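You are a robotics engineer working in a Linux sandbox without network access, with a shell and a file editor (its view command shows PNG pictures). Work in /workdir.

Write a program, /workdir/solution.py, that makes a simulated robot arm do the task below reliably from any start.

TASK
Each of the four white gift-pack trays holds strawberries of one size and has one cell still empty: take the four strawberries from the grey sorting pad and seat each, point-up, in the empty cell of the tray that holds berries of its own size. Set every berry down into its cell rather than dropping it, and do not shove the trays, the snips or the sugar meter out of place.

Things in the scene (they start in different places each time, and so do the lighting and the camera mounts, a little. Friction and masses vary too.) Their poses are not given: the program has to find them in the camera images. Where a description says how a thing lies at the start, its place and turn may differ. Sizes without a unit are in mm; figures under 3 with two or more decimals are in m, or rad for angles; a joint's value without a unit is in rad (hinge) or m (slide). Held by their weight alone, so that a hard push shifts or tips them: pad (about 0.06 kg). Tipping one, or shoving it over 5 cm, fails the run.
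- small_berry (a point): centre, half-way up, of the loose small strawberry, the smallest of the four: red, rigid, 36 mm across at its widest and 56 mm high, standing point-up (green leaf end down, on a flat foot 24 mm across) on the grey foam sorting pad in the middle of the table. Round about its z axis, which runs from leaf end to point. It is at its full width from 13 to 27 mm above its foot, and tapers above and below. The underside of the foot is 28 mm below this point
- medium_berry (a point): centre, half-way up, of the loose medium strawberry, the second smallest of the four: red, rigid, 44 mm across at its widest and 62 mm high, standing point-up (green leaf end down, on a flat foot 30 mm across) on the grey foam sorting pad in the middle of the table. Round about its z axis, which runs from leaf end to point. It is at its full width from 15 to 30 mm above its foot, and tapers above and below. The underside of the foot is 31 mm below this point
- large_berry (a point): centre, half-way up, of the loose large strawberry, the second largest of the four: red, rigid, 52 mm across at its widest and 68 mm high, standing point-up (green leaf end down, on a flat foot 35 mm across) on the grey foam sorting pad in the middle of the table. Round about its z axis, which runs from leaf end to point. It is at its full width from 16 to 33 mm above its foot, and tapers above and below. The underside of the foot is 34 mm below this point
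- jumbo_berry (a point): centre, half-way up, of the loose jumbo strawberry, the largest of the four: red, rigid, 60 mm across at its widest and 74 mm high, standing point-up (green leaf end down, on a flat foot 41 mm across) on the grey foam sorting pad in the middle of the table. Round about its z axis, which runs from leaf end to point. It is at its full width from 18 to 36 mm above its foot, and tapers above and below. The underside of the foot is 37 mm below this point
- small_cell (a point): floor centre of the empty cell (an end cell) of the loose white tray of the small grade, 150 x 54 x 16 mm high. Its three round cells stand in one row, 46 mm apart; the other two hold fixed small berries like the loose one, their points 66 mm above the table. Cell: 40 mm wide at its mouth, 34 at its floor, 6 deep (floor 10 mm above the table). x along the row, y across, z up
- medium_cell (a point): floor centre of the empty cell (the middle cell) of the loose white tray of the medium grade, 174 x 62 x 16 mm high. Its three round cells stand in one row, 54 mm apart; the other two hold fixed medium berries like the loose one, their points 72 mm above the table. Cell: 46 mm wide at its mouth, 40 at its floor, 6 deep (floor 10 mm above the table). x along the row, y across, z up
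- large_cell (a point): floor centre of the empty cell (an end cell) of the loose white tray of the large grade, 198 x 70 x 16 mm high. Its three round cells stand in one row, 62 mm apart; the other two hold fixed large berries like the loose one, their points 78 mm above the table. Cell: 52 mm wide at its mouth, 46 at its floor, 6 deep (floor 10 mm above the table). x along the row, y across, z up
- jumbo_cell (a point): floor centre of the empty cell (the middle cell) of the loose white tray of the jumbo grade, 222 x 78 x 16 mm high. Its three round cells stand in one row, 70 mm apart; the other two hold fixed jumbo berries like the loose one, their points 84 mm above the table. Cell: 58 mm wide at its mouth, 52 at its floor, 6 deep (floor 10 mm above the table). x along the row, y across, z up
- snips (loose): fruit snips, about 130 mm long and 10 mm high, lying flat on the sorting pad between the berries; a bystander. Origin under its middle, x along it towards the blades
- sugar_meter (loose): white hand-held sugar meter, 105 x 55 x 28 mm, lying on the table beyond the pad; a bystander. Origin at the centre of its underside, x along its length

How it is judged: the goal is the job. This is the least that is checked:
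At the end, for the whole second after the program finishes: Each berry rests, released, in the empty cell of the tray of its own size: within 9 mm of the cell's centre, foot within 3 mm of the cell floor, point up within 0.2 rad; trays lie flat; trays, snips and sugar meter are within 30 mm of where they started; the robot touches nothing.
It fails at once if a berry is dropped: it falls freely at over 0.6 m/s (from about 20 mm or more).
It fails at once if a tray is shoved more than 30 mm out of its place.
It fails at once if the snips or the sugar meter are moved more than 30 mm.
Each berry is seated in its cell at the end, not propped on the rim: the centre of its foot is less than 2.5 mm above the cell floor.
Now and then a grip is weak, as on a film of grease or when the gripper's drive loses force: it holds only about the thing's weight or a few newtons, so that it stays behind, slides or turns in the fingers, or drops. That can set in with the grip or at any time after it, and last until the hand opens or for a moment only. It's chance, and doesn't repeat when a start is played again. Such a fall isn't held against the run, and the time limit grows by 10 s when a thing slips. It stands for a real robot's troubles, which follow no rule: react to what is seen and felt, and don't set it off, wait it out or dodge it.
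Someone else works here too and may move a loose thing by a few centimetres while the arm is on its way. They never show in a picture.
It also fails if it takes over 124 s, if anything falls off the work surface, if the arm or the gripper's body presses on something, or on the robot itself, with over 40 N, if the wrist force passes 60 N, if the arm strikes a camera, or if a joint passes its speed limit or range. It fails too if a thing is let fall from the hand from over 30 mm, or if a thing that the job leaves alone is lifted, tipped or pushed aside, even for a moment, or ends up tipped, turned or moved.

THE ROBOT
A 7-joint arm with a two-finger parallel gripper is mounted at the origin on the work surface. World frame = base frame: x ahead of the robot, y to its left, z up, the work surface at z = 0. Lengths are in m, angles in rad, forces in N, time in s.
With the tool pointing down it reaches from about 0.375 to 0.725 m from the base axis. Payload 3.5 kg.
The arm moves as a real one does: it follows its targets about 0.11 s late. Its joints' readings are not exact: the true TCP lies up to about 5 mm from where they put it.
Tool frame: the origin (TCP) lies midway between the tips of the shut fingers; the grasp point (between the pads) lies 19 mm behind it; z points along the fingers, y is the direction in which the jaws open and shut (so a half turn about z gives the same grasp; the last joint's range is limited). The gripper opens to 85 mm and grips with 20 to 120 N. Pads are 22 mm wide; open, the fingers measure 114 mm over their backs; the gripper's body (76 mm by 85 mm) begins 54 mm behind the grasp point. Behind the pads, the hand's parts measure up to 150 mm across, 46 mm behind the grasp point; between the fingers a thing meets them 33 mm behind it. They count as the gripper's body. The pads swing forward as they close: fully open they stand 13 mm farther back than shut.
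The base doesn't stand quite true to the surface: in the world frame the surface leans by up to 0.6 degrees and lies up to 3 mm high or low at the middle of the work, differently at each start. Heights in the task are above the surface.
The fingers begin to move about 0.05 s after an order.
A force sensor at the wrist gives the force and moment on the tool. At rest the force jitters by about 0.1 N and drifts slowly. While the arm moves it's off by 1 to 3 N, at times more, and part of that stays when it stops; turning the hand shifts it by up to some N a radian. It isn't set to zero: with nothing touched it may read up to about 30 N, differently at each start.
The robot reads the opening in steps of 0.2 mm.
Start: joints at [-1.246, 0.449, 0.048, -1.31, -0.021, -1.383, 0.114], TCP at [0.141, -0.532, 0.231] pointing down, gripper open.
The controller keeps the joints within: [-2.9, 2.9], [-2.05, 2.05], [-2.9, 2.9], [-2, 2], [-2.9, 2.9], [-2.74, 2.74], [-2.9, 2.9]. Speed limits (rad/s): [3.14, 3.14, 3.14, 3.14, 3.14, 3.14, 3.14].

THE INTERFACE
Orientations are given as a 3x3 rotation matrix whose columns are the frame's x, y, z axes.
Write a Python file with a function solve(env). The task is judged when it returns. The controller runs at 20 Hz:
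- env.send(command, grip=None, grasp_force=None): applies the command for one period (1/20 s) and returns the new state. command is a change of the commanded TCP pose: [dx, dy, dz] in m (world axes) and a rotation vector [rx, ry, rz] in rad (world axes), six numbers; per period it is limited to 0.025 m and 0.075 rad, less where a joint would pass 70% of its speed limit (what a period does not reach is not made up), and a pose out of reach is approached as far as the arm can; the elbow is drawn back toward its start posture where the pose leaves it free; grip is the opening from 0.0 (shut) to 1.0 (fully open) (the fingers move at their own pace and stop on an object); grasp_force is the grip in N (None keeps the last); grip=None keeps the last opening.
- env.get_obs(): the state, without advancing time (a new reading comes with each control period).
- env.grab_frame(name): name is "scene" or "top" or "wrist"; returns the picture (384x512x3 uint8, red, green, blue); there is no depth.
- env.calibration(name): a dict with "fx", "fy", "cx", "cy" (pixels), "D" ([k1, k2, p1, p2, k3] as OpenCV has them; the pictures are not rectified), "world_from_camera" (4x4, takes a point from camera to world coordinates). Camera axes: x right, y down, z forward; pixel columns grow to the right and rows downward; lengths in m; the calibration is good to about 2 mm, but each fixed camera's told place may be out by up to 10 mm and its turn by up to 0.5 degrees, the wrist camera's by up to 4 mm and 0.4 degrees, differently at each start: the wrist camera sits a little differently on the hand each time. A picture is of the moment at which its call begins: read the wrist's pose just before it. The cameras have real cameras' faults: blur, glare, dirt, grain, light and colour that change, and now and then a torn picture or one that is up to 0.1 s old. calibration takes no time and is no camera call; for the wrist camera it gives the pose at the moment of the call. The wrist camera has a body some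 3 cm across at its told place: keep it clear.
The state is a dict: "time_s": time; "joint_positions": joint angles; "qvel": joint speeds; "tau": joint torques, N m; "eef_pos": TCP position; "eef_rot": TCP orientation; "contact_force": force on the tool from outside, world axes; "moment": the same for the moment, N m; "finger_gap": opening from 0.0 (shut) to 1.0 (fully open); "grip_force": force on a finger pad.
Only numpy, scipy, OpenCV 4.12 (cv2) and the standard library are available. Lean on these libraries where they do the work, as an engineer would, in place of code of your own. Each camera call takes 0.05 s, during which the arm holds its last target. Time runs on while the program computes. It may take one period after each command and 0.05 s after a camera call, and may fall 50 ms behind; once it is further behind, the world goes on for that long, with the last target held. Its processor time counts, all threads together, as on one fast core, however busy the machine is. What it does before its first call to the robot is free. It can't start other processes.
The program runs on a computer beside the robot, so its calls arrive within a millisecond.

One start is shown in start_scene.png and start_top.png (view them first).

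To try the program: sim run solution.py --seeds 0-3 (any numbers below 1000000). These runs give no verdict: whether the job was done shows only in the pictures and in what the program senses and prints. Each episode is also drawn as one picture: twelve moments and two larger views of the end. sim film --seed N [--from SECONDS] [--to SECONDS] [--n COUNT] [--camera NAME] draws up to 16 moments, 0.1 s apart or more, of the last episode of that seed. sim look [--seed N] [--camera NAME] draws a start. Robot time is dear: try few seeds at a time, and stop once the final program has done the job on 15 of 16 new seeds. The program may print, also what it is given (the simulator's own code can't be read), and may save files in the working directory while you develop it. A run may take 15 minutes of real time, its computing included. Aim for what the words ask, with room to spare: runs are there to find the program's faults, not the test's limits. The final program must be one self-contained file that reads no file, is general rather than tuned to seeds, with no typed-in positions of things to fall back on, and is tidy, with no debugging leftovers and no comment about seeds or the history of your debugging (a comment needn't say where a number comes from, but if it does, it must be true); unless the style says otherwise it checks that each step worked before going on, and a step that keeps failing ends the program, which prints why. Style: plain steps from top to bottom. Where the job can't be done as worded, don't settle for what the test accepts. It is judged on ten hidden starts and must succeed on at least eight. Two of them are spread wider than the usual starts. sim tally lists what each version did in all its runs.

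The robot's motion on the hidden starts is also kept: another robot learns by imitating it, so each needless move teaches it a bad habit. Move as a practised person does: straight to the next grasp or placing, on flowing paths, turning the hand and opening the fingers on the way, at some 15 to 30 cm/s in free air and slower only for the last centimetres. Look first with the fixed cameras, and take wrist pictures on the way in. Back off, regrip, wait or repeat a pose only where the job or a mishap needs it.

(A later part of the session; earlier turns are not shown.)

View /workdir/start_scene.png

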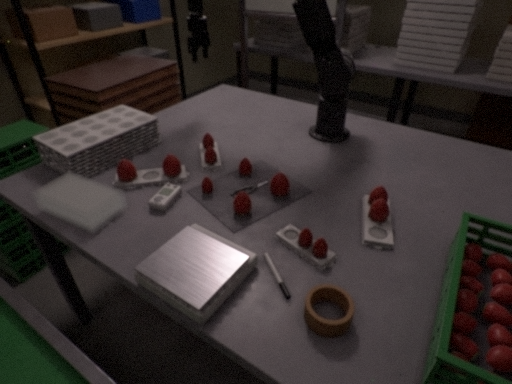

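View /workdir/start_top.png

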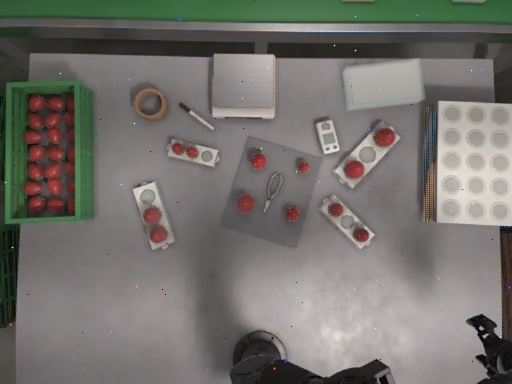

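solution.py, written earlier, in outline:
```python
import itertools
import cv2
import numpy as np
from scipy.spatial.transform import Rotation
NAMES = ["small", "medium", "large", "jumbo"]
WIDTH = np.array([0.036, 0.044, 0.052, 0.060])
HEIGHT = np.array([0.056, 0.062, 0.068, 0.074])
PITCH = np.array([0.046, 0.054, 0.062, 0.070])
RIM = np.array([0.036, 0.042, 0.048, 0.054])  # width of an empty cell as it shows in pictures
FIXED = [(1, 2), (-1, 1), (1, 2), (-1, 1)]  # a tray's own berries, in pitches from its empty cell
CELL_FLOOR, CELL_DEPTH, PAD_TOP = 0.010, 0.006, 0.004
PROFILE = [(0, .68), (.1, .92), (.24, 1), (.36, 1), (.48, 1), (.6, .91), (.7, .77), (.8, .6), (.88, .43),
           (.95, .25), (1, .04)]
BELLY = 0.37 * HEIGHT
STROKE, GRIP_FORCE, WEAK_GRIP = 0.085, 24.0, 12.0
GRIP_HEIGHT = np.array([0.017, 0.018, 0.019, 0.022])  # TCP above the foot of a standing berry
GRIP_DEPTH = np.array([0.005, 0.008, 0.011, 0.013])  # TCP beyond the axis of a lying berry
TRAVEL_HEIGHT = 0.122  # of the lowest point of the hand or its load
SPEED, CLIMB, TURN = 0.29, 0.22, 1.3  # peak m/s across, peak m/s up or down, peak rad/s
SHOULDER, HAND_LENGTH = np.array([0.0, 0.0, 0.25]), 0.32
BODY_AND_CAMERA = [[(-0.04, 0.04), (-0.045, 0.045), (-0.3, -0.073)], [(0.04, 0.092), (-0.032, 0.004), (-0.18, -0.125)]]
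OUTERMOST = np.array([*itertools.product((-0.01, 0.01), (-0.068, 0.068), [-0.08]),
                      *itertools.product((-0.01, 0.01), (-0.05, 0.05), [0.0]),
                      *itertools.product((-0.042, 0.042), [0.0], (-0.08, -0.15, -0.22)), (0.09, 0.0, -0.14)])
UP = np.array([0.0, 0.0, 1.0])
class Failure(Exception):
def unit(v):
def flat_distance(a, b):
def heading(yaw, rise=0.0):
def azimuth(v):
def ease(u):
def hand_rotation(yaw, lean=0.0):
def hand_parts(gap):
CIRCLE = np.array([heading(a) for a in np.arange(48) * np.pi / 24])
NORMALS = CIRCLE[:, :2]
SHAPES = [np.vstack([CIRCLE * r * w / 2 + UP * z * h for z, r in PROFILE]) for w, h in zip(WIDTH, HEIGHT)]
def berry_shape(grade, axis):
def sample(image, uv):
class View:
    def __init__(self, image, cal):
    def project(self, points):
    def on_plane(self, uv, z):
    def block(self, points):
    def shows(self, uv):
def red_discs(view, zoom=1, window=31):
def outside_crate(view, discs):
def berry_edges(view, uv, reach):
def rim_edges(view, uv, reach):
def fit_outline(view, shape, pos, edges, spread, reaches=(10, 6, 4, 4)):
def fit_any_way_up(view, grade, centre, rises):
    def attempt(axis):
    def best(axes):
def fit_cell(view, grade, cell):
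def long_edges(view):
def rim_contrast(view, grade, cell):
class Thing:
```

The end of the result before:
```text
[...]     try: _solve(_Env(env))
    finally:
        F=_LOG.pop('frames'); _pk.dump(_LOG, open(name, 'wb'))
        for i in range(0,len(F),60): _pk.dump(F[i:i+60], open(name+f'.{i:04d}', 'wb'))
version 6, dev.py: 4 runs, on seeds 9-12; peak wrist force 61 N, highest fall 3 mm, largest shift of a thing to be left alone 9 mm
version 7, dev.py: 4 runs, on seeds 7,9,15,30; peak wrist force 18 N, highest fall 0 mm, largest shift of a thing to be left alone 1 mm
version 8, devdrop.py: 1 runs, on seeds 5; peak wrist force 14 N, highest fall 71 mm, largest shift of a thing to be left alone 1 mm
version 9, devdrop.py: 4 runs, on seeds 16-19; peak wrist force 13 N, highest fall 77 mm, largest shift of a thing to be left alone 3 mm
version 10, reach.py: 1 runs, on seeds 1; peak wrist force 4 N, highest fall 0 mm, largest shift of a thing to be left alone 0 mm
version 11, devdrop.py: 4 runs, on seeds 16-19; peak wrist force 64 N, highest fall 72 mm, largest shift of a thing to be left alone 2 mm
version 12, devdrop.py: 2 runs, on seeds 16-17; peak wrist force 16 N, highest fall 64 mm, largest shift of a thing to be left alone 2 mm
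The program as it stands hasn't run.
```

```bash
cd /workdir && cat > shift.py <<'EOF'

_look3 = Robot.look
_done = set(); _rng = np.random.default_rng(3)
_move = Robot.move
def _move2(self, goal, top=TRAVEL_HEIGHT, opening=None, target=None, *a, **k):
    self._target = target
    return _move(self, goal, top, opening, target, *a, **k)
Robot.move = _move2
def _look4(self):
    t = getattr(self, '_target', None)
    if t is not None and id(t) not in _done and flat_distance(t.pos, self.pos) < 0.10:
        _done.add(id(t)); d = 0.032*heading(_rng.uniform(0, 6.28)); t.pos = t.pos + d
        if len(t.slots) > 1: t.yaw += _rng.uniform(-.15, .15)
        print('shift', round(self.now(),1), t.grade, len(t.slots), d*1000)
    return _look3(self)
Robot.look = _look4
EOF
cat solution.py rec.py shift.py > devshift.py; sim run devshift.py --seeds 50-51; python3 an.py 2
```

```text
seed 50: ran (28.14 s, 0.09 s of it while the program computed)
  peaks (forces smoothed over 0.04 s; joint_speed as a share of its limit): {'wrist_N': 15.54, 'joint_speed': 0.54}
  printed:
    d/run_219250748.pkl
    shift 2.3 3 1 [27.5 16.4  0. ]
    shift 5.4 3 2 [ 2.7 31.9  0. ]
    shift 8.1 2 1 [-27.9 -15.7   0. ]
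    shift 10.3 2 2 [26.6 17.8  0. ]
    shift 14.1 1 1 [-31.7   4.2   0. ]
    shift 16.3 1 2 [17.2 27.   0. ]
    shift 19.9 0 1 [24.2 21.   0. ]
    shift 23.4 0 2 [-24.8  20.2   0. ]
    All four berries are seated.
seed 51: ran (33.39 s, 0.14 s of it while the program computed)
  peaks (forces smoothed over 0.04 s; joint_speed as a share of its limit): {'wrist_N': 19.68, 'joint_speed': 0.58}
  printed:
    d/run_219250765.pkl
    shift 2.4 1 1 [27.5 16.4  0. ]
    Things have moved around the medium berry: choosing another grasp.
    shift 6.5 1 2 [ 2.7 31.9  0. ]
    shift 10.4 0 1 [-27.9 -15.7   0. ]
    shift 14.6 0 2 [26.6 17.8  0. ]
    Taking a closer look at the small tray.
    shift 20.1 2 1 [-31.7   4.2   0. ]
    shift 23.4 2 2 [17.2 27.   0. ]
    shift 27.0 3 1 [24.2 21.   0. ]
    shift 29.6 3 2 [-24.8  20.2   0. ]
    All four berries are seated.
seed 50 drawn, picture: /workdir/pics/film_28_50.png
seed 51 drawn, picture: /workdir/pics/film_28_51.png
2 run
d/run_219250748.pkl
  jump t=8.09 thing 2 32mm last seen 7.94 [  1.4 -24.1  -0.1]
  jump t=8.24 thing 2 30mm last seen 7.94 [  0.4 -27.2  -0.3]
  jump t=8.39 thing 2 12mm last seen 8.24 [  2.3 -25.7  -2.6]
  jump t=10.29 thing 6 32mm last seen 10.14 [ 5.5 20.9  4.1]
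  jump t=10.74 thing 6 33mm last seen 10.14 [ 10.7  15.2 -11.3]
  jump t=14.14 thing 1 32mm last seen 13.99 [ -0.5 -24.5   0.7]
  jump t=14.29 thing 1 32mm last seen 13.99 [ -1.7 -23.    0. ]
  jump t=16.34 thing 5 32mm last seen 4.39 [-16.1 -17.6   4.3]
  jump t=16.64 thing 5 30mm last seen 4.39 [-10.   -8.5  -7.2]
  jump t=19.94 thing 0 32mm last seen 19.79 [ 9.6 19.4  0.5]
  jump t=20.09 thing 0 30mm last seen 19.79 [10.7 22.8  1. ]
  jump t=23.39 thing 4 32mm last seen 19.14 [ -9.9 -24.7  -0.2]
  jump t=24.09 thing 4 35mm last seen 19.14 [ -4.8  -6.7 -16.8]
  first sight off median [6.1 8.9 0.1 0.1 3.1 6.5 1.2 7.3]
  weak [] q4 -1.91 -1.08 q7 -0.38 1.72 bias [2.5 0.6 3.1] cpu 41
d/run_219250765.pkl
  jump t=6.54 thing 5 32mm last seen 6.39 [-12.1 -20.7   0.5]
  jump t=6.84 thing 5 30mm last seen 6.39 [-3.5 -6.8 -3.3]
  jump t=10.44 thing 0 32mm last seen 10.29 [12.7 20.8 -0. ]
  jump t=10.74 thing 0 32mm last seen 10.29 [ 2.2  4.6 -1.7]
  jump t=14.59 thing 4 32mm last seen 14.44 [-7.5 22.5 -0.1]
  jump t=16.09 thing 4 12mm last seen 14.44 [ 0.6 -9.3 14.9]
  jump t=16.39 thing 4 28mm last seen 16.24 [-0.   0.5  0.8]
  jump t=20.09 thing 2 32mm last seen 13.39 [  9.2 -23.3  -2.4]
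  jump t=20.24 thing 2 35mm last seen 13.39 [  3.7 -11.6  -7.7]
  jump t=23.44 thing 6 32mm last seen 19.24 [ 8.  23.8 -0.7]
  jump t=23.59 thing 6 33mm last seen 19.24 [ 6.5 18.8 -5.1]
  jump t=26.99 thing 3 32mm last seen 26.84 [ -0.4 -27.    0.4]
  jump t=27.14 thing 3 31mm last seen 26.84 [  3.7 -26.5   1.5]
  first sight off median [1.8 1.2 3.4 3.6 2.9 7.1 5.6 1.4]
  weak [] q4 -1.8 -0.81 q7 -1.23 1.78 bias [2.  1.2 2.5] cpu 43
```

```bash
cd /workdir && sim run solution.py --seeds 100-103
```

```text
seed 100: ran (27.92 s, 0.12 s of it while the program computed)
  peaks (forces smoothed over 0.04 s; joint_speed as a share of its limit): {'wrist_N': 14.03, 'joint_speed': 0.51}
  printed:
    All four berries are seated.
seed 101: ran (26.29 s, 0.09 s of it while the program computed)
  peaks (forces smoothed over 0.04 s; joint_speed as a share of its limit): {'wrist_N': 12.56, 'joint_speed': 0.24}
  printed:
    All four berries are seated.
seed 102: ran (27.37 s, 0.12 s of it while the program computed)
  peaks (forces smoothed over 0.04 s; joint_speed as a share of its limit): {'wrist_N': 11.99, 'joint_speed': 0.23}
  printed:
    All four berries are seated.
seed 103: ran (29.47 s, 0.12 s of it while the program computed)
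  peaks (forces smoothed over 0.04 s; joint_speed as a share of its limit): {'wrist_N': 13.61, 'joint_speed': 0.45}
  printed:
    The grip on the small berry gave way: taking it again.
    All four berries are seated.
seed 100 drawn, picture: /workdir/pics/film_32_100.png
seed 101 drawn, picture: /workdir/pics/film_32_101.png
seed 102 drawn, picture: /workdir/pics/film_32_102.png
seed 103 drawn, picture: /workdir/pics/film_32_103.png
4 run
```

View /workdir/pics/film_32_100.png

View /workdir/pics/film_32_103.png

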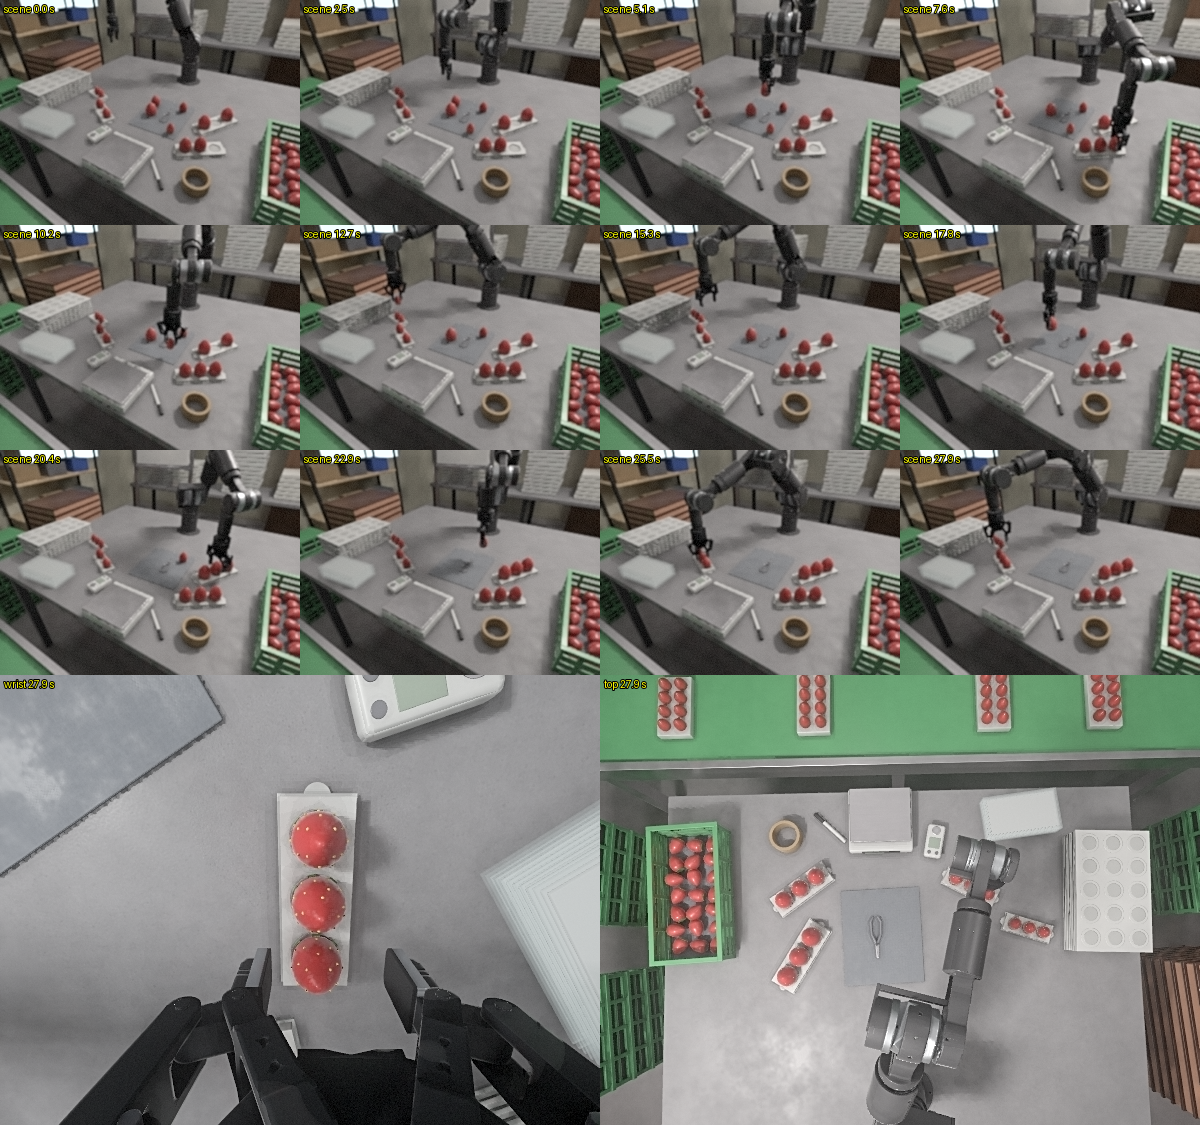

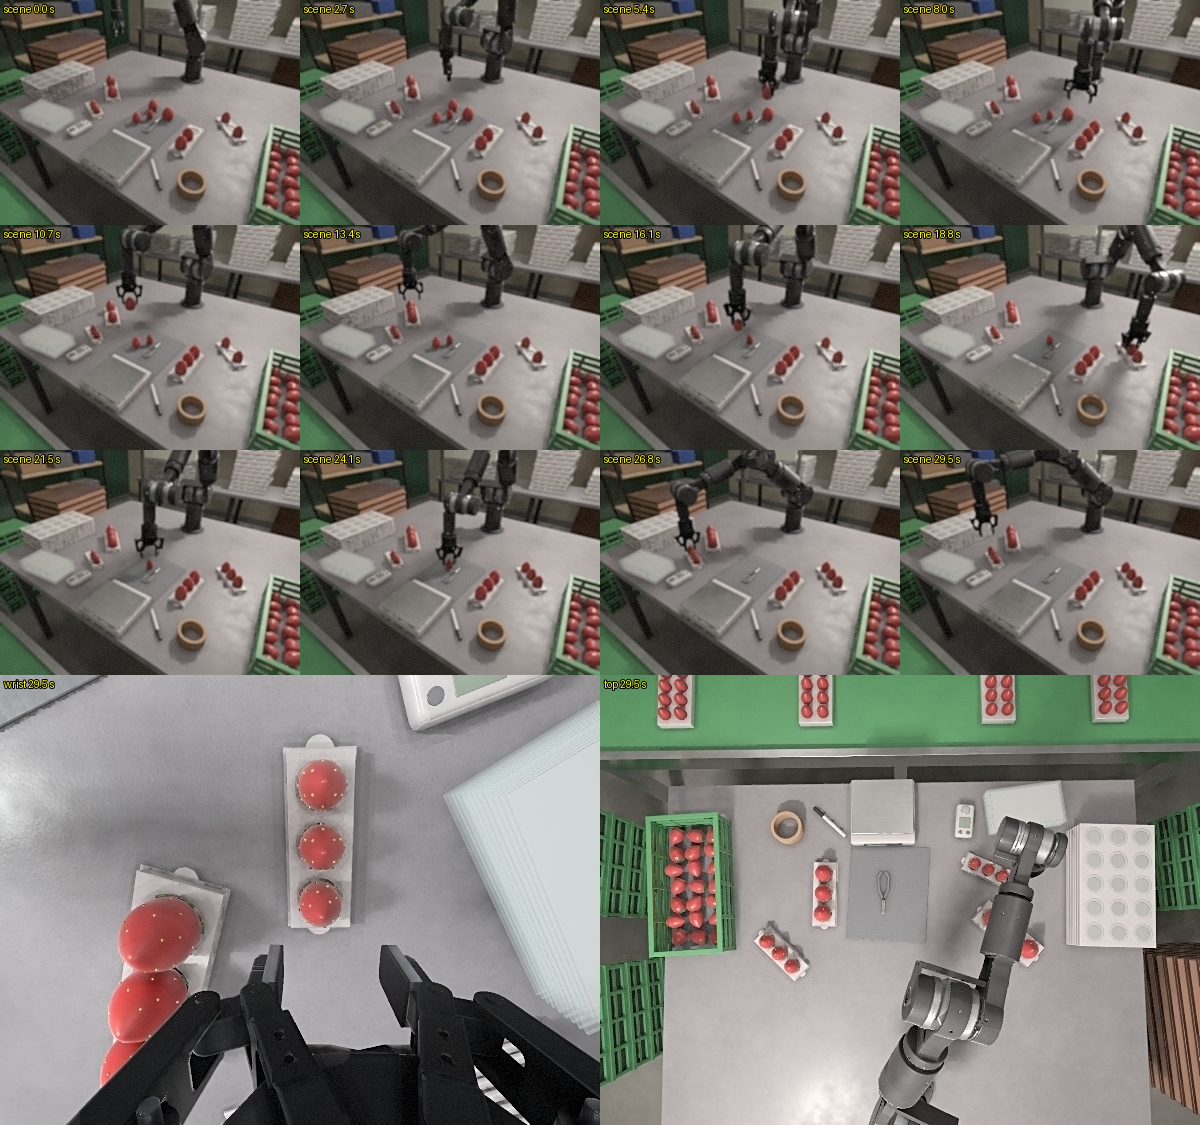

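```bash
cd /workdir && sim run solution.py --seeds 104-107; sim run solution.py --seeds 108-111; sim tally | tail -2
```

```text
seed 104: ran (25.91 s, 0.11 s of it while the program computed)
  peaks (forces smoothed over 0.04 s; joint_speed as a share of its limit): {'wrist_N': 13.12, 'joint_speed': 0.44}
  printed:
    All four berries are seated.
seed 105: ran (28.55 s, 0.1 s of it while the program computed)
  peaks (forces smoothed over 0.04 s; joint_speed as a share of its limit): {'wrist_N': 14.07, 'joint_speed': 0.43}
  printed:
    All four berries are seated.
seed 106: ran (26.25 s, 0.1 s of it while the program computed)
  peaks (forces smoothed over 0.04 s; joint_speed as a share of its limit): {'wrist_N': 13.82, 'joint_speed': 0.55}
  printed:
    All four berries are seated.
seed 107: ran (28.76 s, 0.11 s of it while the program computed)
  peaks (forces smoothed over 0.04 s; joint_speed as a share of its limit): {'wrist_N': 15.29, 'joint_speed': 0.54}
  printed:
    The grip on the large berry gave way: taking it again.
    All four berries are seated.
seed 104 drawn, picture: /workdir/pics/film_36_104.png
seed 105 drawn, picture: /workdir/pics/film_36_105.png
seed 106 drawn, picture: /workdir/pics/film_36_106.png
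seed 107 drawn, picture: /workdir/pics/film_36_107.png
4 run
seed 108: ran (27.36 s, 0.11 s of it while the program computed)
  peaks (forces smoothed over 0.04 s; joint_speed as a share of its limit): {'wrist_N': 18.14, 'joint_speed': 0.51}
  printed:
    All four berries are seated.
seed 109: ran (26.76 s, 0.11 s of it while the program computed)
  peaks (forces smoothed over 0.04 s; joint_speed as a share of its limit): {'wrist_N': 9.91, 'joint_speed': 0.43}
  printed:
    All four berries are seated.
seed 110: ran (23.94 s, 0.09 s of it while the program computed)
  peaks (forces smoothed over 0.04 s; joint_speed as a share of its limit): {'wrist_N': 20.88, 'joint_speed': 0.56}
  printed:
    All four berries are seated.
seed 111: ran (24.96 s, 0.11 s of it while the program computed)
  peaks (forces smoothed over 0.04 s; joint_speed as a share of its limit): {'wrist_N': 15.22, 'joint_speed': 0.62}
  printed:
    All four berries are seated.
seed 108 drawn, picture: /workdir/pics/film_40_108.png
seed 109 drawn, picture: /workdir/pics/film_40_109.png
seed 110 drawn, picture: /workdir/pics/film_40_110.png
seed 111 drawn, picture: /workdir/pics/film_40_111.png
4 run
version 13, devshift.py: 2 runs, on seeds 50-51; peak wrist force 20 N, highest fall 0 mm, largest shift of a thing to be left alone 4 mm
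version 14, solution.py as it stands: 12 runs, on seeds 100-111; peak wrist force 21 N, highest fall 3 mm, largest shift of a thing to be left alone 2 mm
```

```bash
cd /workdir && sim run solution.py --seeds 112-115; sim tally | tail -1
python3 - <<'EOF'
import cv2,glob,numpy as np
fs=[glob.glob(f'pics/film_*_{s}.png')[-1] for s in range(100,116)]
for k in range(2):
    t=[]
    for s,f in zip(range(100+8*k,108+8*k),fs[8*k:8*k+8]):
        im=cv2.imread(f); 
        sc=cv2.resize(im[450:675,900:1200],(400,300)); top=cv2.resize(im[775:1075,700:1100],(400,300)); w=cv2.resize(im[675:,:600],(267,200)); w=cv2.copyMakeBorder(w,50,50,0,0,0)
        x=np.hstack([sc,top,w]); cv2.putText(x,str(s),(810,30),0,1,(0,255,255),2); t.append(x)
    cv2.imwrite(f'ends{k}.png',np.vstack([np.hstack(t[i:i+2]) for i in range(0,8,2)]))
EOF
```

```text
seed 112: ran (28.4 s, 0.1 s of it while the program computed)
  peaks (forces smoothed over 0.04 s; joint_speed as a share of its limit): {'wrist_N': 21.51, 'joint_speed': 0.55}
  printed:
    The grip on the small berry gave way: taking it again.
    All four berries are seated.
seed 113: ran (25.84 s, 0.09 s of it while the program computed)
  peaks (forces smoothed over 0.04 s; joint_speed as a share of its limit): {'wrist_N': 12.41, 'joint_speed': 0.51}
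  printed:
    All four berries are seated.
seed 114: ran (29.86 s, 0.11 s of it while the program computed)
  peaks (forces smoothed over 0.04 s; joint_speed as a share of its limit): {'wrist_N': 12.45, 'joint_speed': 0.35}
  printed:
    The grip on the large berry gave way: taking it again.
    All four berries are seated.
seed 115: ran (62.85 s, 0.7 s of it while the program computed)
  peaks (forces smoothed over 0.04 s; joint_speed as a share of its limit): {'wrist_N': 11.29, 'joint_speed': 0.4}
  printed:
    The jumbo berry is not where it was, or something is in the way.
    The jumbo berry has fallen over or is too far out.
    No firm hold of the jumbo berry.
    The jumbo berry has fallen over or is too far out.
    No firm hold of the jumbo berry.
    The jumbo berry has fallen over or is too far out.
    No firm hold of the jumbo berry.
    The jumbo berry has fallen over or is too far out.
    No firm hold of the jumbo berry.
    The jumbo berry has fallen over or is too far out.
    No firm hold of the jumbo berry.
    The jumbo berry has fallen over or is too far out.
    No firm hold of the jumbo berry.
    The jumbo berry has fallen over or is too far out.
    No firm hold of the jumbo berry.
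    Stopped: eight tries have not got the jumbo berry into its cell.
seed 112 drawn, picture: /workdir/pics/film_44_112.png
seed 113 drawn, picture: /workdir/pics/film_44_113.png
seed 114 drawn, picture: /workdir/pics/film_44_114.png
seed 115 drawn, picture: /workdir/pics/film_44_115.png
4 run
version 14, solution.py as it stands: 16 runs, on seeds 100-115; peak wrist force 22 N, highest fall 3 mm, largest shift of a thing to be left alone 2 mm
```

View /workdir/pics/film_44_115.png

View /workdir/ends0.png

View /workdir/ends1.png

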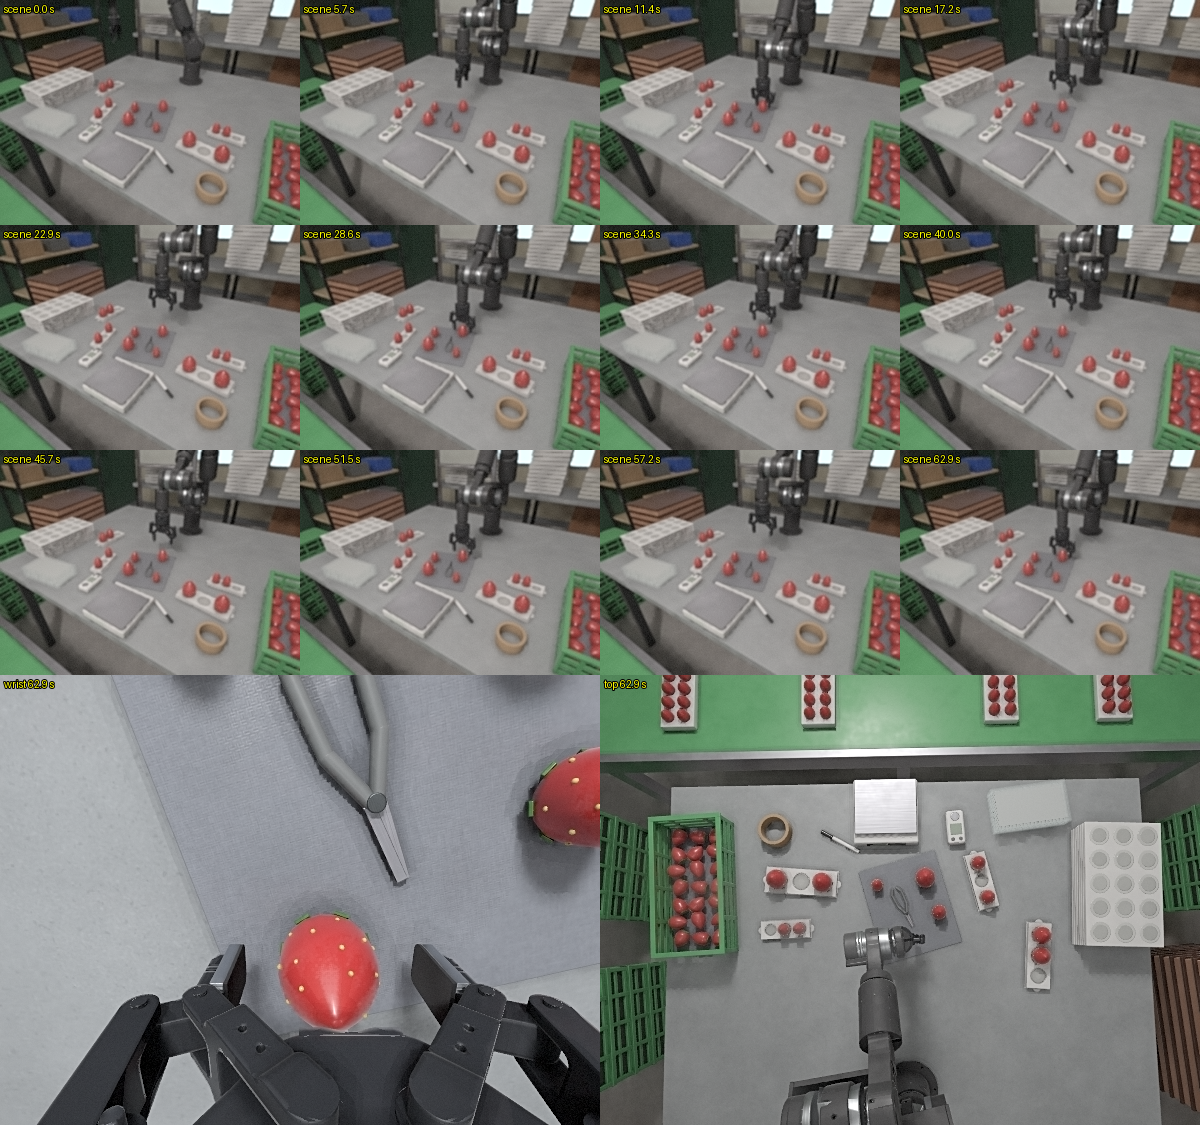

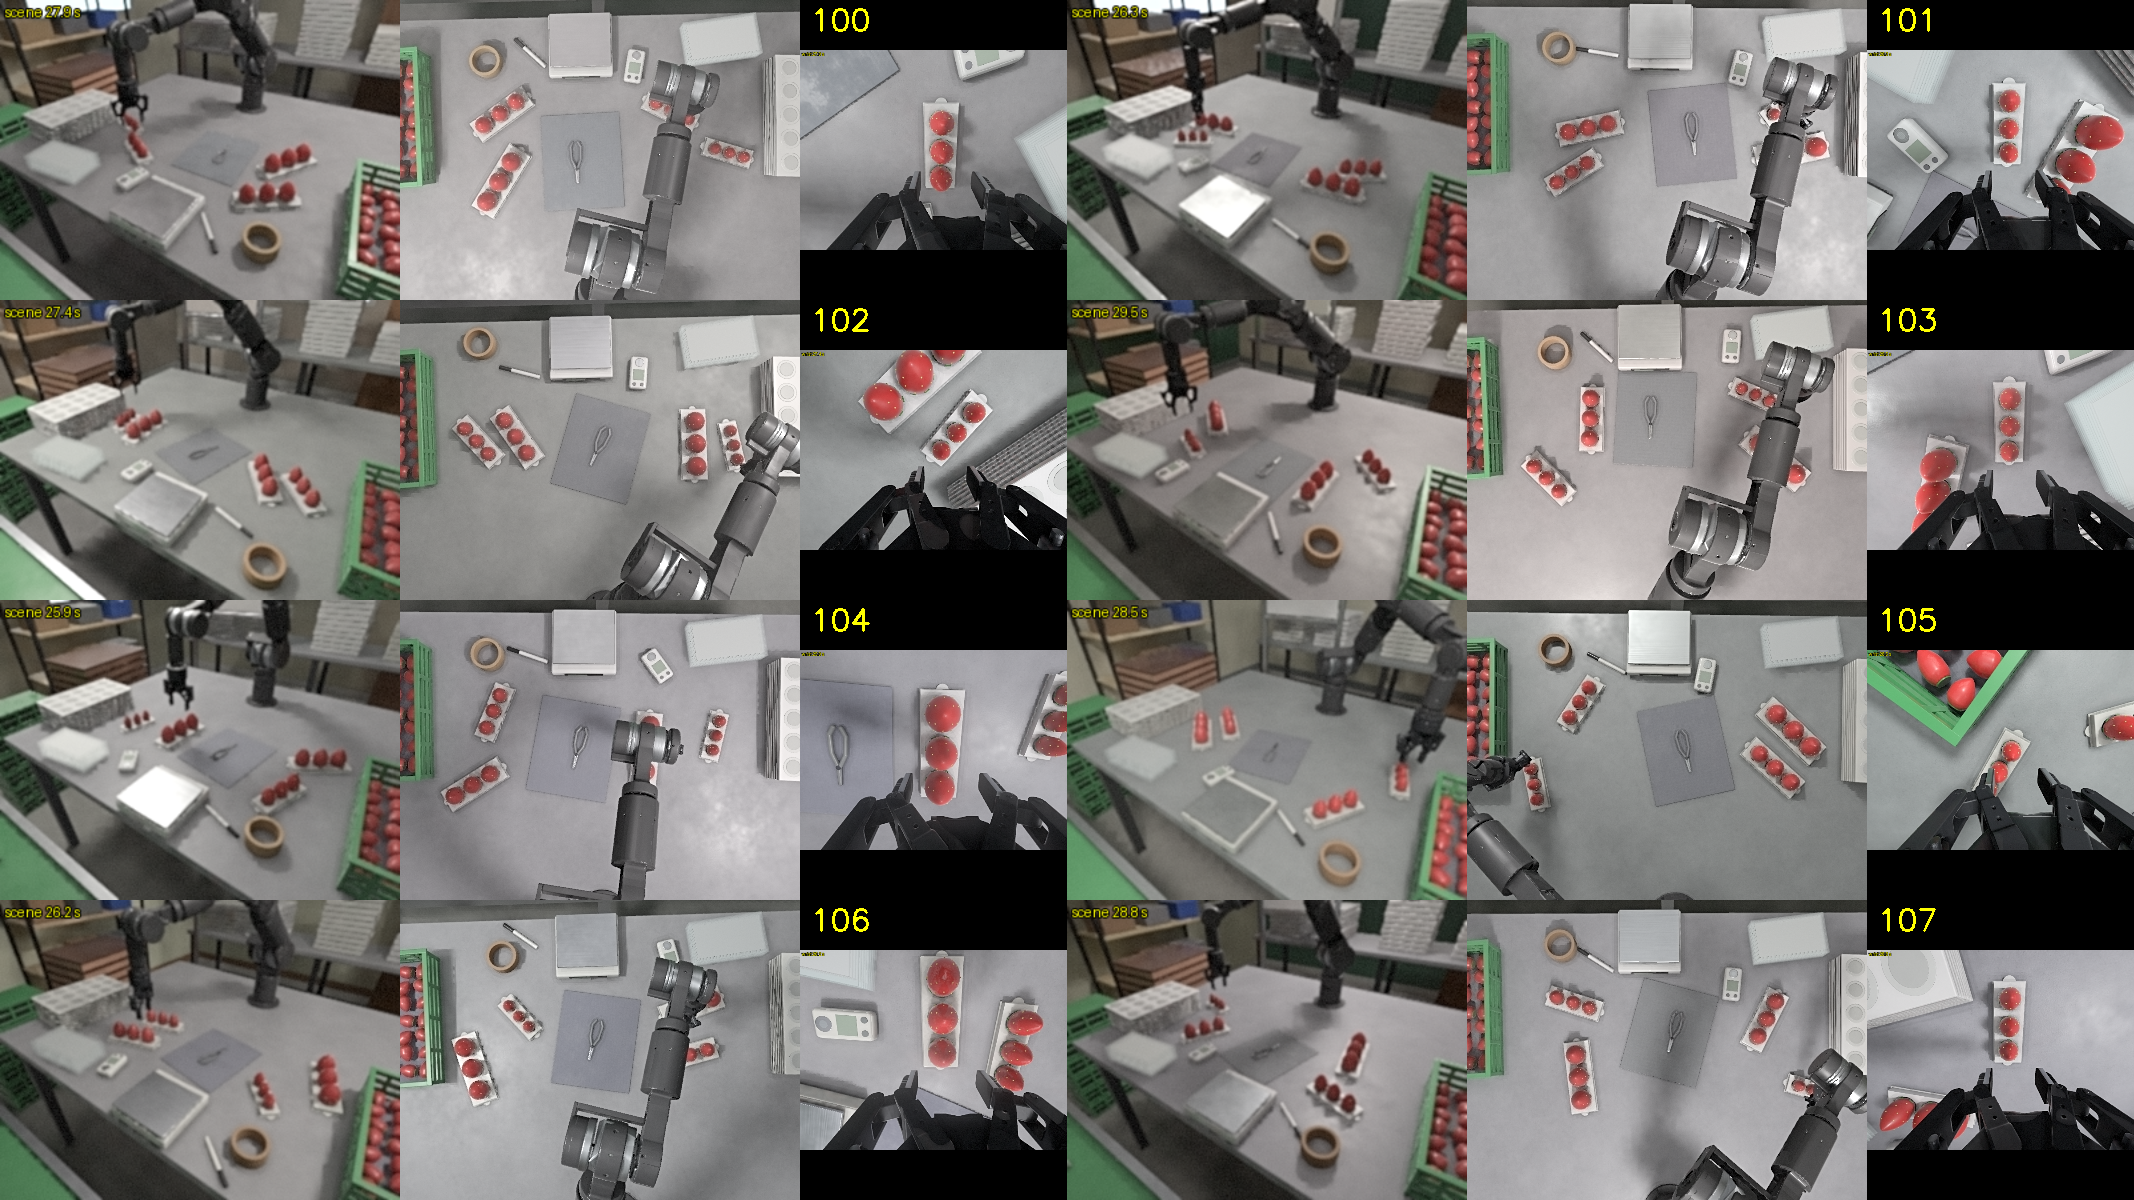

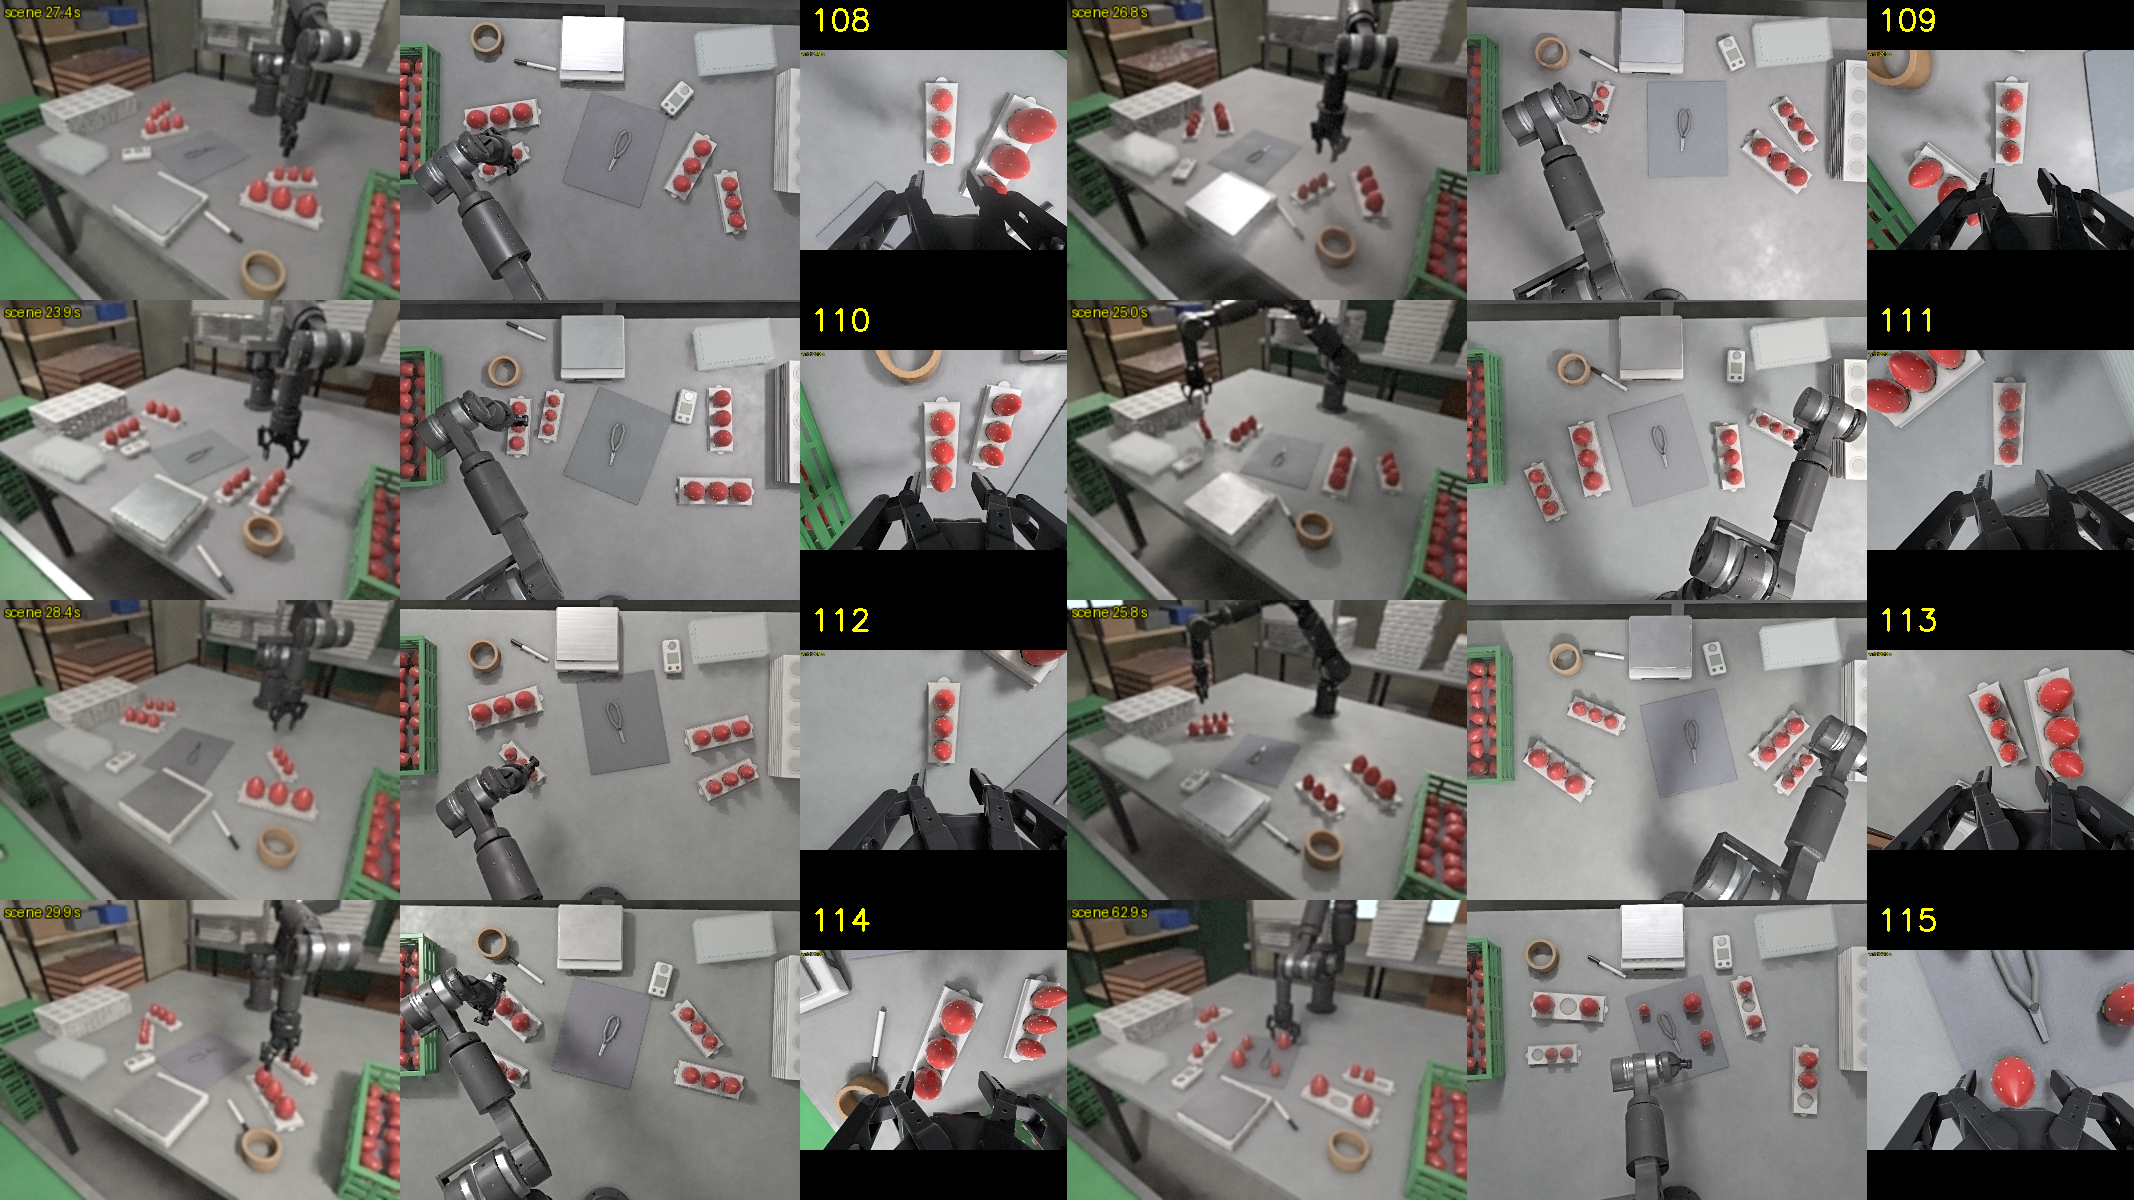

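```bash
cd /workdir && cat t1.py; sim look --seed 115 --camera top; ls L | head -3; ls -t pics | head -3
```

```text
import pickle,glob,time
from solution import *
np.set_printoptions(precision=1,suppress=True,linewidth=200)
log,tr=pickle.load(open(glob.glob('d/probe*')[0],'rb'))
cal=log[0][2];I=[]
for s in range(48):
    im=cv2.imread(f'L/top_{s}.png')
    t=time.time();v=View(im[...,::-1],cal);r=survey(v);t=time.time()-t
    if r is None: print(s,'none')
    else:
        for b in r[0]+r[1]:
            u=v.project(b.pos+.015*UP).round().astype(int)
            cv2.putText(im,'SMLJ'[b.grade],(u[0]-4,u[1]+4),0,.45,(255,0,0) if len(b.slots)>1 else (0,255,255),1)
    if t>.1: print(s,t)
    I.append(im[90:280,80:430])
cv2.imwrite('m.png',np.vstack([np.hstack(I[i:i+5]) for i in range(0,45,5)]))
picture: /workdir/pics/look_69.png
top_0.png
top_1.png
top_10.png
look_69.png
film_44_115.png
film_44_114.png
```

```bash
cd /workdir && cp pics/look_69.png L/top_115.png && cat > t5.py <<'EOF'
import pickle,glob
from solution import *
np.set_printoptions(precision=1,suppress=True,linewidth=200)
log,tr=pickle.load(open(glob.glob('d/probe*')[0],'rb'))
cal=log[0][2]
for s in [*range(48),115]:
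    im=cv2.imread(f'L/top_{s}.png'); v=View(im[...,::-1],cal); b,t=survey(v)
    d=outside_crate(v,red_discs(v,3,9))
    w=lambda p:min(d,key=lambda e:flat_distance(e[0],p))[1]
    print(s,im.shape,(np.array([w(x.pos) for x in b])-WIDTH)*1000, np.array([w(p)-WIDTH[x.grade] for x in t for p in x.bellies()])*1000)
cv2.imwrite('m.png',cv2.resize(im[120:280,110:410],None,fx=4,fy=4,interpolation=cv2.INTER_CUBIC))
EOF
python3 t5.py
```

View /workdir/m.png

```text
0 (384, 512, 3) [2.2 1.1 3.3 3.1] [6.2 3.6 2.1 2.1 2.8 4.1 5.  1.2]
1 (384, 512, 3) [-2.6 -0.1  1.5  0.4] [ 0.6 -0.1 -2.2 -2.5 -4.2  0.5 -1.2 -1.5]
2 (384, 512, 3) [-0.9  0.8  0.2 -1.3] [-0.8  2.5 -1.  -2.4  0.1 -1.5  0.2 -0.1]
3 (384, 512, 3) [-0.4 -2.9  0.6 -0.6] [-2.1 -0.7  0.9 -1.7 -1.3  0.8 -0.2 -3. ]
4 (384, 512, 3) [4.  2.  3.5 0.4] [ 1.1  4.1  2.2  1.4  0.2  0.3  3.1 -0.8]
5 (384, 512, 3) [ 1.8 -1.3  0.7 -0.6] [ 3.3 -1.   0.1 -0.2  0.5 -0.8  1.3  0.6]
6 (384, 512, 3) [4.  1.9 1.9 3.3] [2.8 0.6 3.1 1.6 2.6 2.5 2.2 1.5]
7 (384, 512, 3) [-2.2 -0.5  1.5  1.3] [-0.3  1.9  1.3 -1.1 -0.2  0.2  2.1  1.5]
8 (384, 512, 3) [1.2 2.1 0.2 1.4] [ 0.8  0.5  0.2 -1.7  0.7  0.5  0.1 -0.1]
9 (384, 512, 3) [-3.5 -4.2 -3.6 -1.3] [-3.6  0.3  2.3 -0.1 -1.7 -1.6 -1.5 -2.3]
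10 (384, 512, 3) [0.  2.3 1.3 1. ] [ 0.6 -1.   1.7 -0.7 -1.7  1.1 -0.4  0.2]
11 (384, 512, 3) [-4.7 -0.9  0.9 -0.2] [-0.6  1.  -0.6 -0.5 -1.7 -1.3 -1.1 -8.4]
12 (384, 512, 3) [ 0.6  3.6 -0.7  1.5] [1.8 2.6 1.  0.7 3.1 4.5 2.1 0.9]
13 (384, 512, 3) [2.  3.7 2.3 0.6] [-6.6  0.3  2.3  1.5  1.9  2.6  2.9  2.4]
14 (384, 512, 3) [2.1 2.6 0.4 2.6] [3.1 2.7 4.  1.6 1.2 2.8 3.8 2. ]
15 (384, 512, 3) [3.7 1.3 3.3 1.4] [ 5.1  7.4  2.3  1.8 -0.   1.1  4.5  2.6]
16 (384, 512, 3) [ 2.2  0.3 -0.3  1. ] [0.7 1.2 2.6 0.4 3.4 3.2 1.1 0.2]
17 (384, 512, 3) [1.9 0.3 0.7 1. ] [ 0.2 -0.1 -0.7 -2.3  0.5  1.3  2.4  1.6]
18 (384, 512, 3) [4.9 4.7 0.2 4.2] [-0.6  0.2 -0.6 -4.1 -2.3  0.1  1.3 -0.1]
19 (384, 512, 3) [4.  2.  0.5 0.9] [ 0.5  2.6  1.4 -0.   3.   0.7  1.8  1. ]
20 (384, 512, 3) [-0.5 -1.5 -4.3 -2.4] [-1.1 -0.7 -0.2 -2.4  0.3 -0.4 -0.1 -1.5]
21 (384, 512, 3) [1.1 0.2 2.8 1.6] [ 1.2  4.3  0.9 -1.3  2.8  4.7  1.5 -0.1]
22 (384, 512, 3) [-0.5  3.1  1.   1.2] [ 1.5  0.7  3.7  1.3 -0.8  0.5  4.3  1.2]
23 (384, 512, 3) [0.5 0.  0.2 0.7] [ 0.8  0.5 -0.9 -2.8 -0.9  0.7  1.5 -0.3]
24 (384, 512, 3) [-0.5 -1.1  0.3 -1.6] [-0.   2.3 -1.1 -0.9 -2.2  0.1 -0.1 -1.9]
25 (384, 512, 3) [1.4 2.2 1.4 2. ] [ 2.2  2.1  1.6 -1.6 -0.7  1.5 -1.8 -3. ]
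26 (384, 512, 3) [ 2.1 -4.4 -6.3 -0.9] [-0.7  1.8  0.2 -1.7 -1.5  0.1  1.6 -0.9]
27 (384, 512, 3) [ 0.   1.4  0.7 -0.4] [ 2.2 -0.3  0.8 -2.8  2.4  3.1 -0.5 -2.3]
28 (384, 512, 3) [ 1.7  2.3  2.8 -0.2] [ 3.  -0.3  0.9 -1.1  2.1  2.7  3.4 -2.5]
29 (384, 512, 3) [ 0.5 -2.7  3.4  1. ] [-0.3  2.3  2.2 -0.2  4.1  3.1  1.4 -0.5]
30 (384, 512, 3) [1.2 0.7 1.7 3.6] [1.1 2.2 2.8 1.9 2.7 3.6 3.  2.3]
31 (384, 512, 3) [-1.2 -4.1 -1.2 -1.3] [ 0.5 -0.7  2.1 -0.8 -1.6 -3.1  1.4 -0.1]
32 (384, 512, 3) [-3.7 -0.5 -0.3 -6.5] [-5.1 -6.7 -4.1 -5.7  2.1  2.3  2.4 -2. ]
33 (384, 512, 3) [ 2.5 -0.9  0.8  3.1] [ 0.8  2.2  2.1 -0.4  2.3  2.1  3.8  0.7]
34 (384, 512, 3) [-1.7 -0.5 -0.1 -0.6] [ 2.8  0.6 -0.3 -2.1  1.4  1.5  1.1  0.2]
35 (384, 512, 3) [2.2 1.2 2.7 2.5] [3.9 7.8 2.8 1.3 3.9 4.8 4.1 1.7]
36 (384, 512, 3) [3.5 1.2 3.3 3.3] [2.8 1.2 4.9 2.  2.9 4.9 5.7 3.8]
37 (384, 512, 3) [2.5 0.2 3.  2.5] [ 2.7  1.7  2.2  2.1  2.4  4.3  0.3 -0.6]
38 (384, 512, 3) [ 0.7  0.4 -1.1  2.5] [-0.1  1.2  1.9  0.  -1.6 -2.8  1.1  0.2]
39 (384, 512, 3) [ 1.1  1.5 -0.1  3.1] [ 1.6  2.   0.7 -2.9  2.1  2.   3.9  2.9]
40 (384, 512, 3) [0.3 1.9 2.7 2.1] [4.8 5.1 4.  1.7 0.4 0.2 1.9 1.5]
41 (384, 512, 3) [-0.9 -3.3  2.1  2.3] [-0.8  0.5  0.9  0.2  1.2  4.3  1.9  0.6]
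42 (384, 512, 3) [ 2.  -0.5  3.2  0.5] [ 0.6  4.4  2.6 -1.8  3.3 -4.4  1.5 -0. ]
43 (384, 512, 3) [3.3 2.1 3.5 2. ] [4.3 2.3 2.4 2.  1.8 3.3 4.  1.9]
44 (384, 512, 3) [-1.8 -0.   1.5 -0.8] [ 0.8  1.7  1.2 -0.7  0.7  1.   1.3  0.2]
45 (384, 512, 3) [ 2.   2.4  2.2 -0.1] [ 2.   5.7  1.1 -0.3  4.6  2.3  2.5  1. ]
46 (384, 512, 3) [-2.4 -4.3 -5.8 -1.6] [-2.6 -0.4 -1.1 -1.8 -0.4 -1.4 -1.4 -3.2]
47 (384, 512, 3) [-2.9 -1.3  0.5  0.4] [-2.1  0.5  1.4  1.3 -0.2 -1.3  2.7 -0.5]
115 (384, 512, 3) [-9.7 -2.4 -3.5 -7.5] [ 1.8  0.9 -1.8 -4.9 -0.4  3.1  1.1 -3.6]
```

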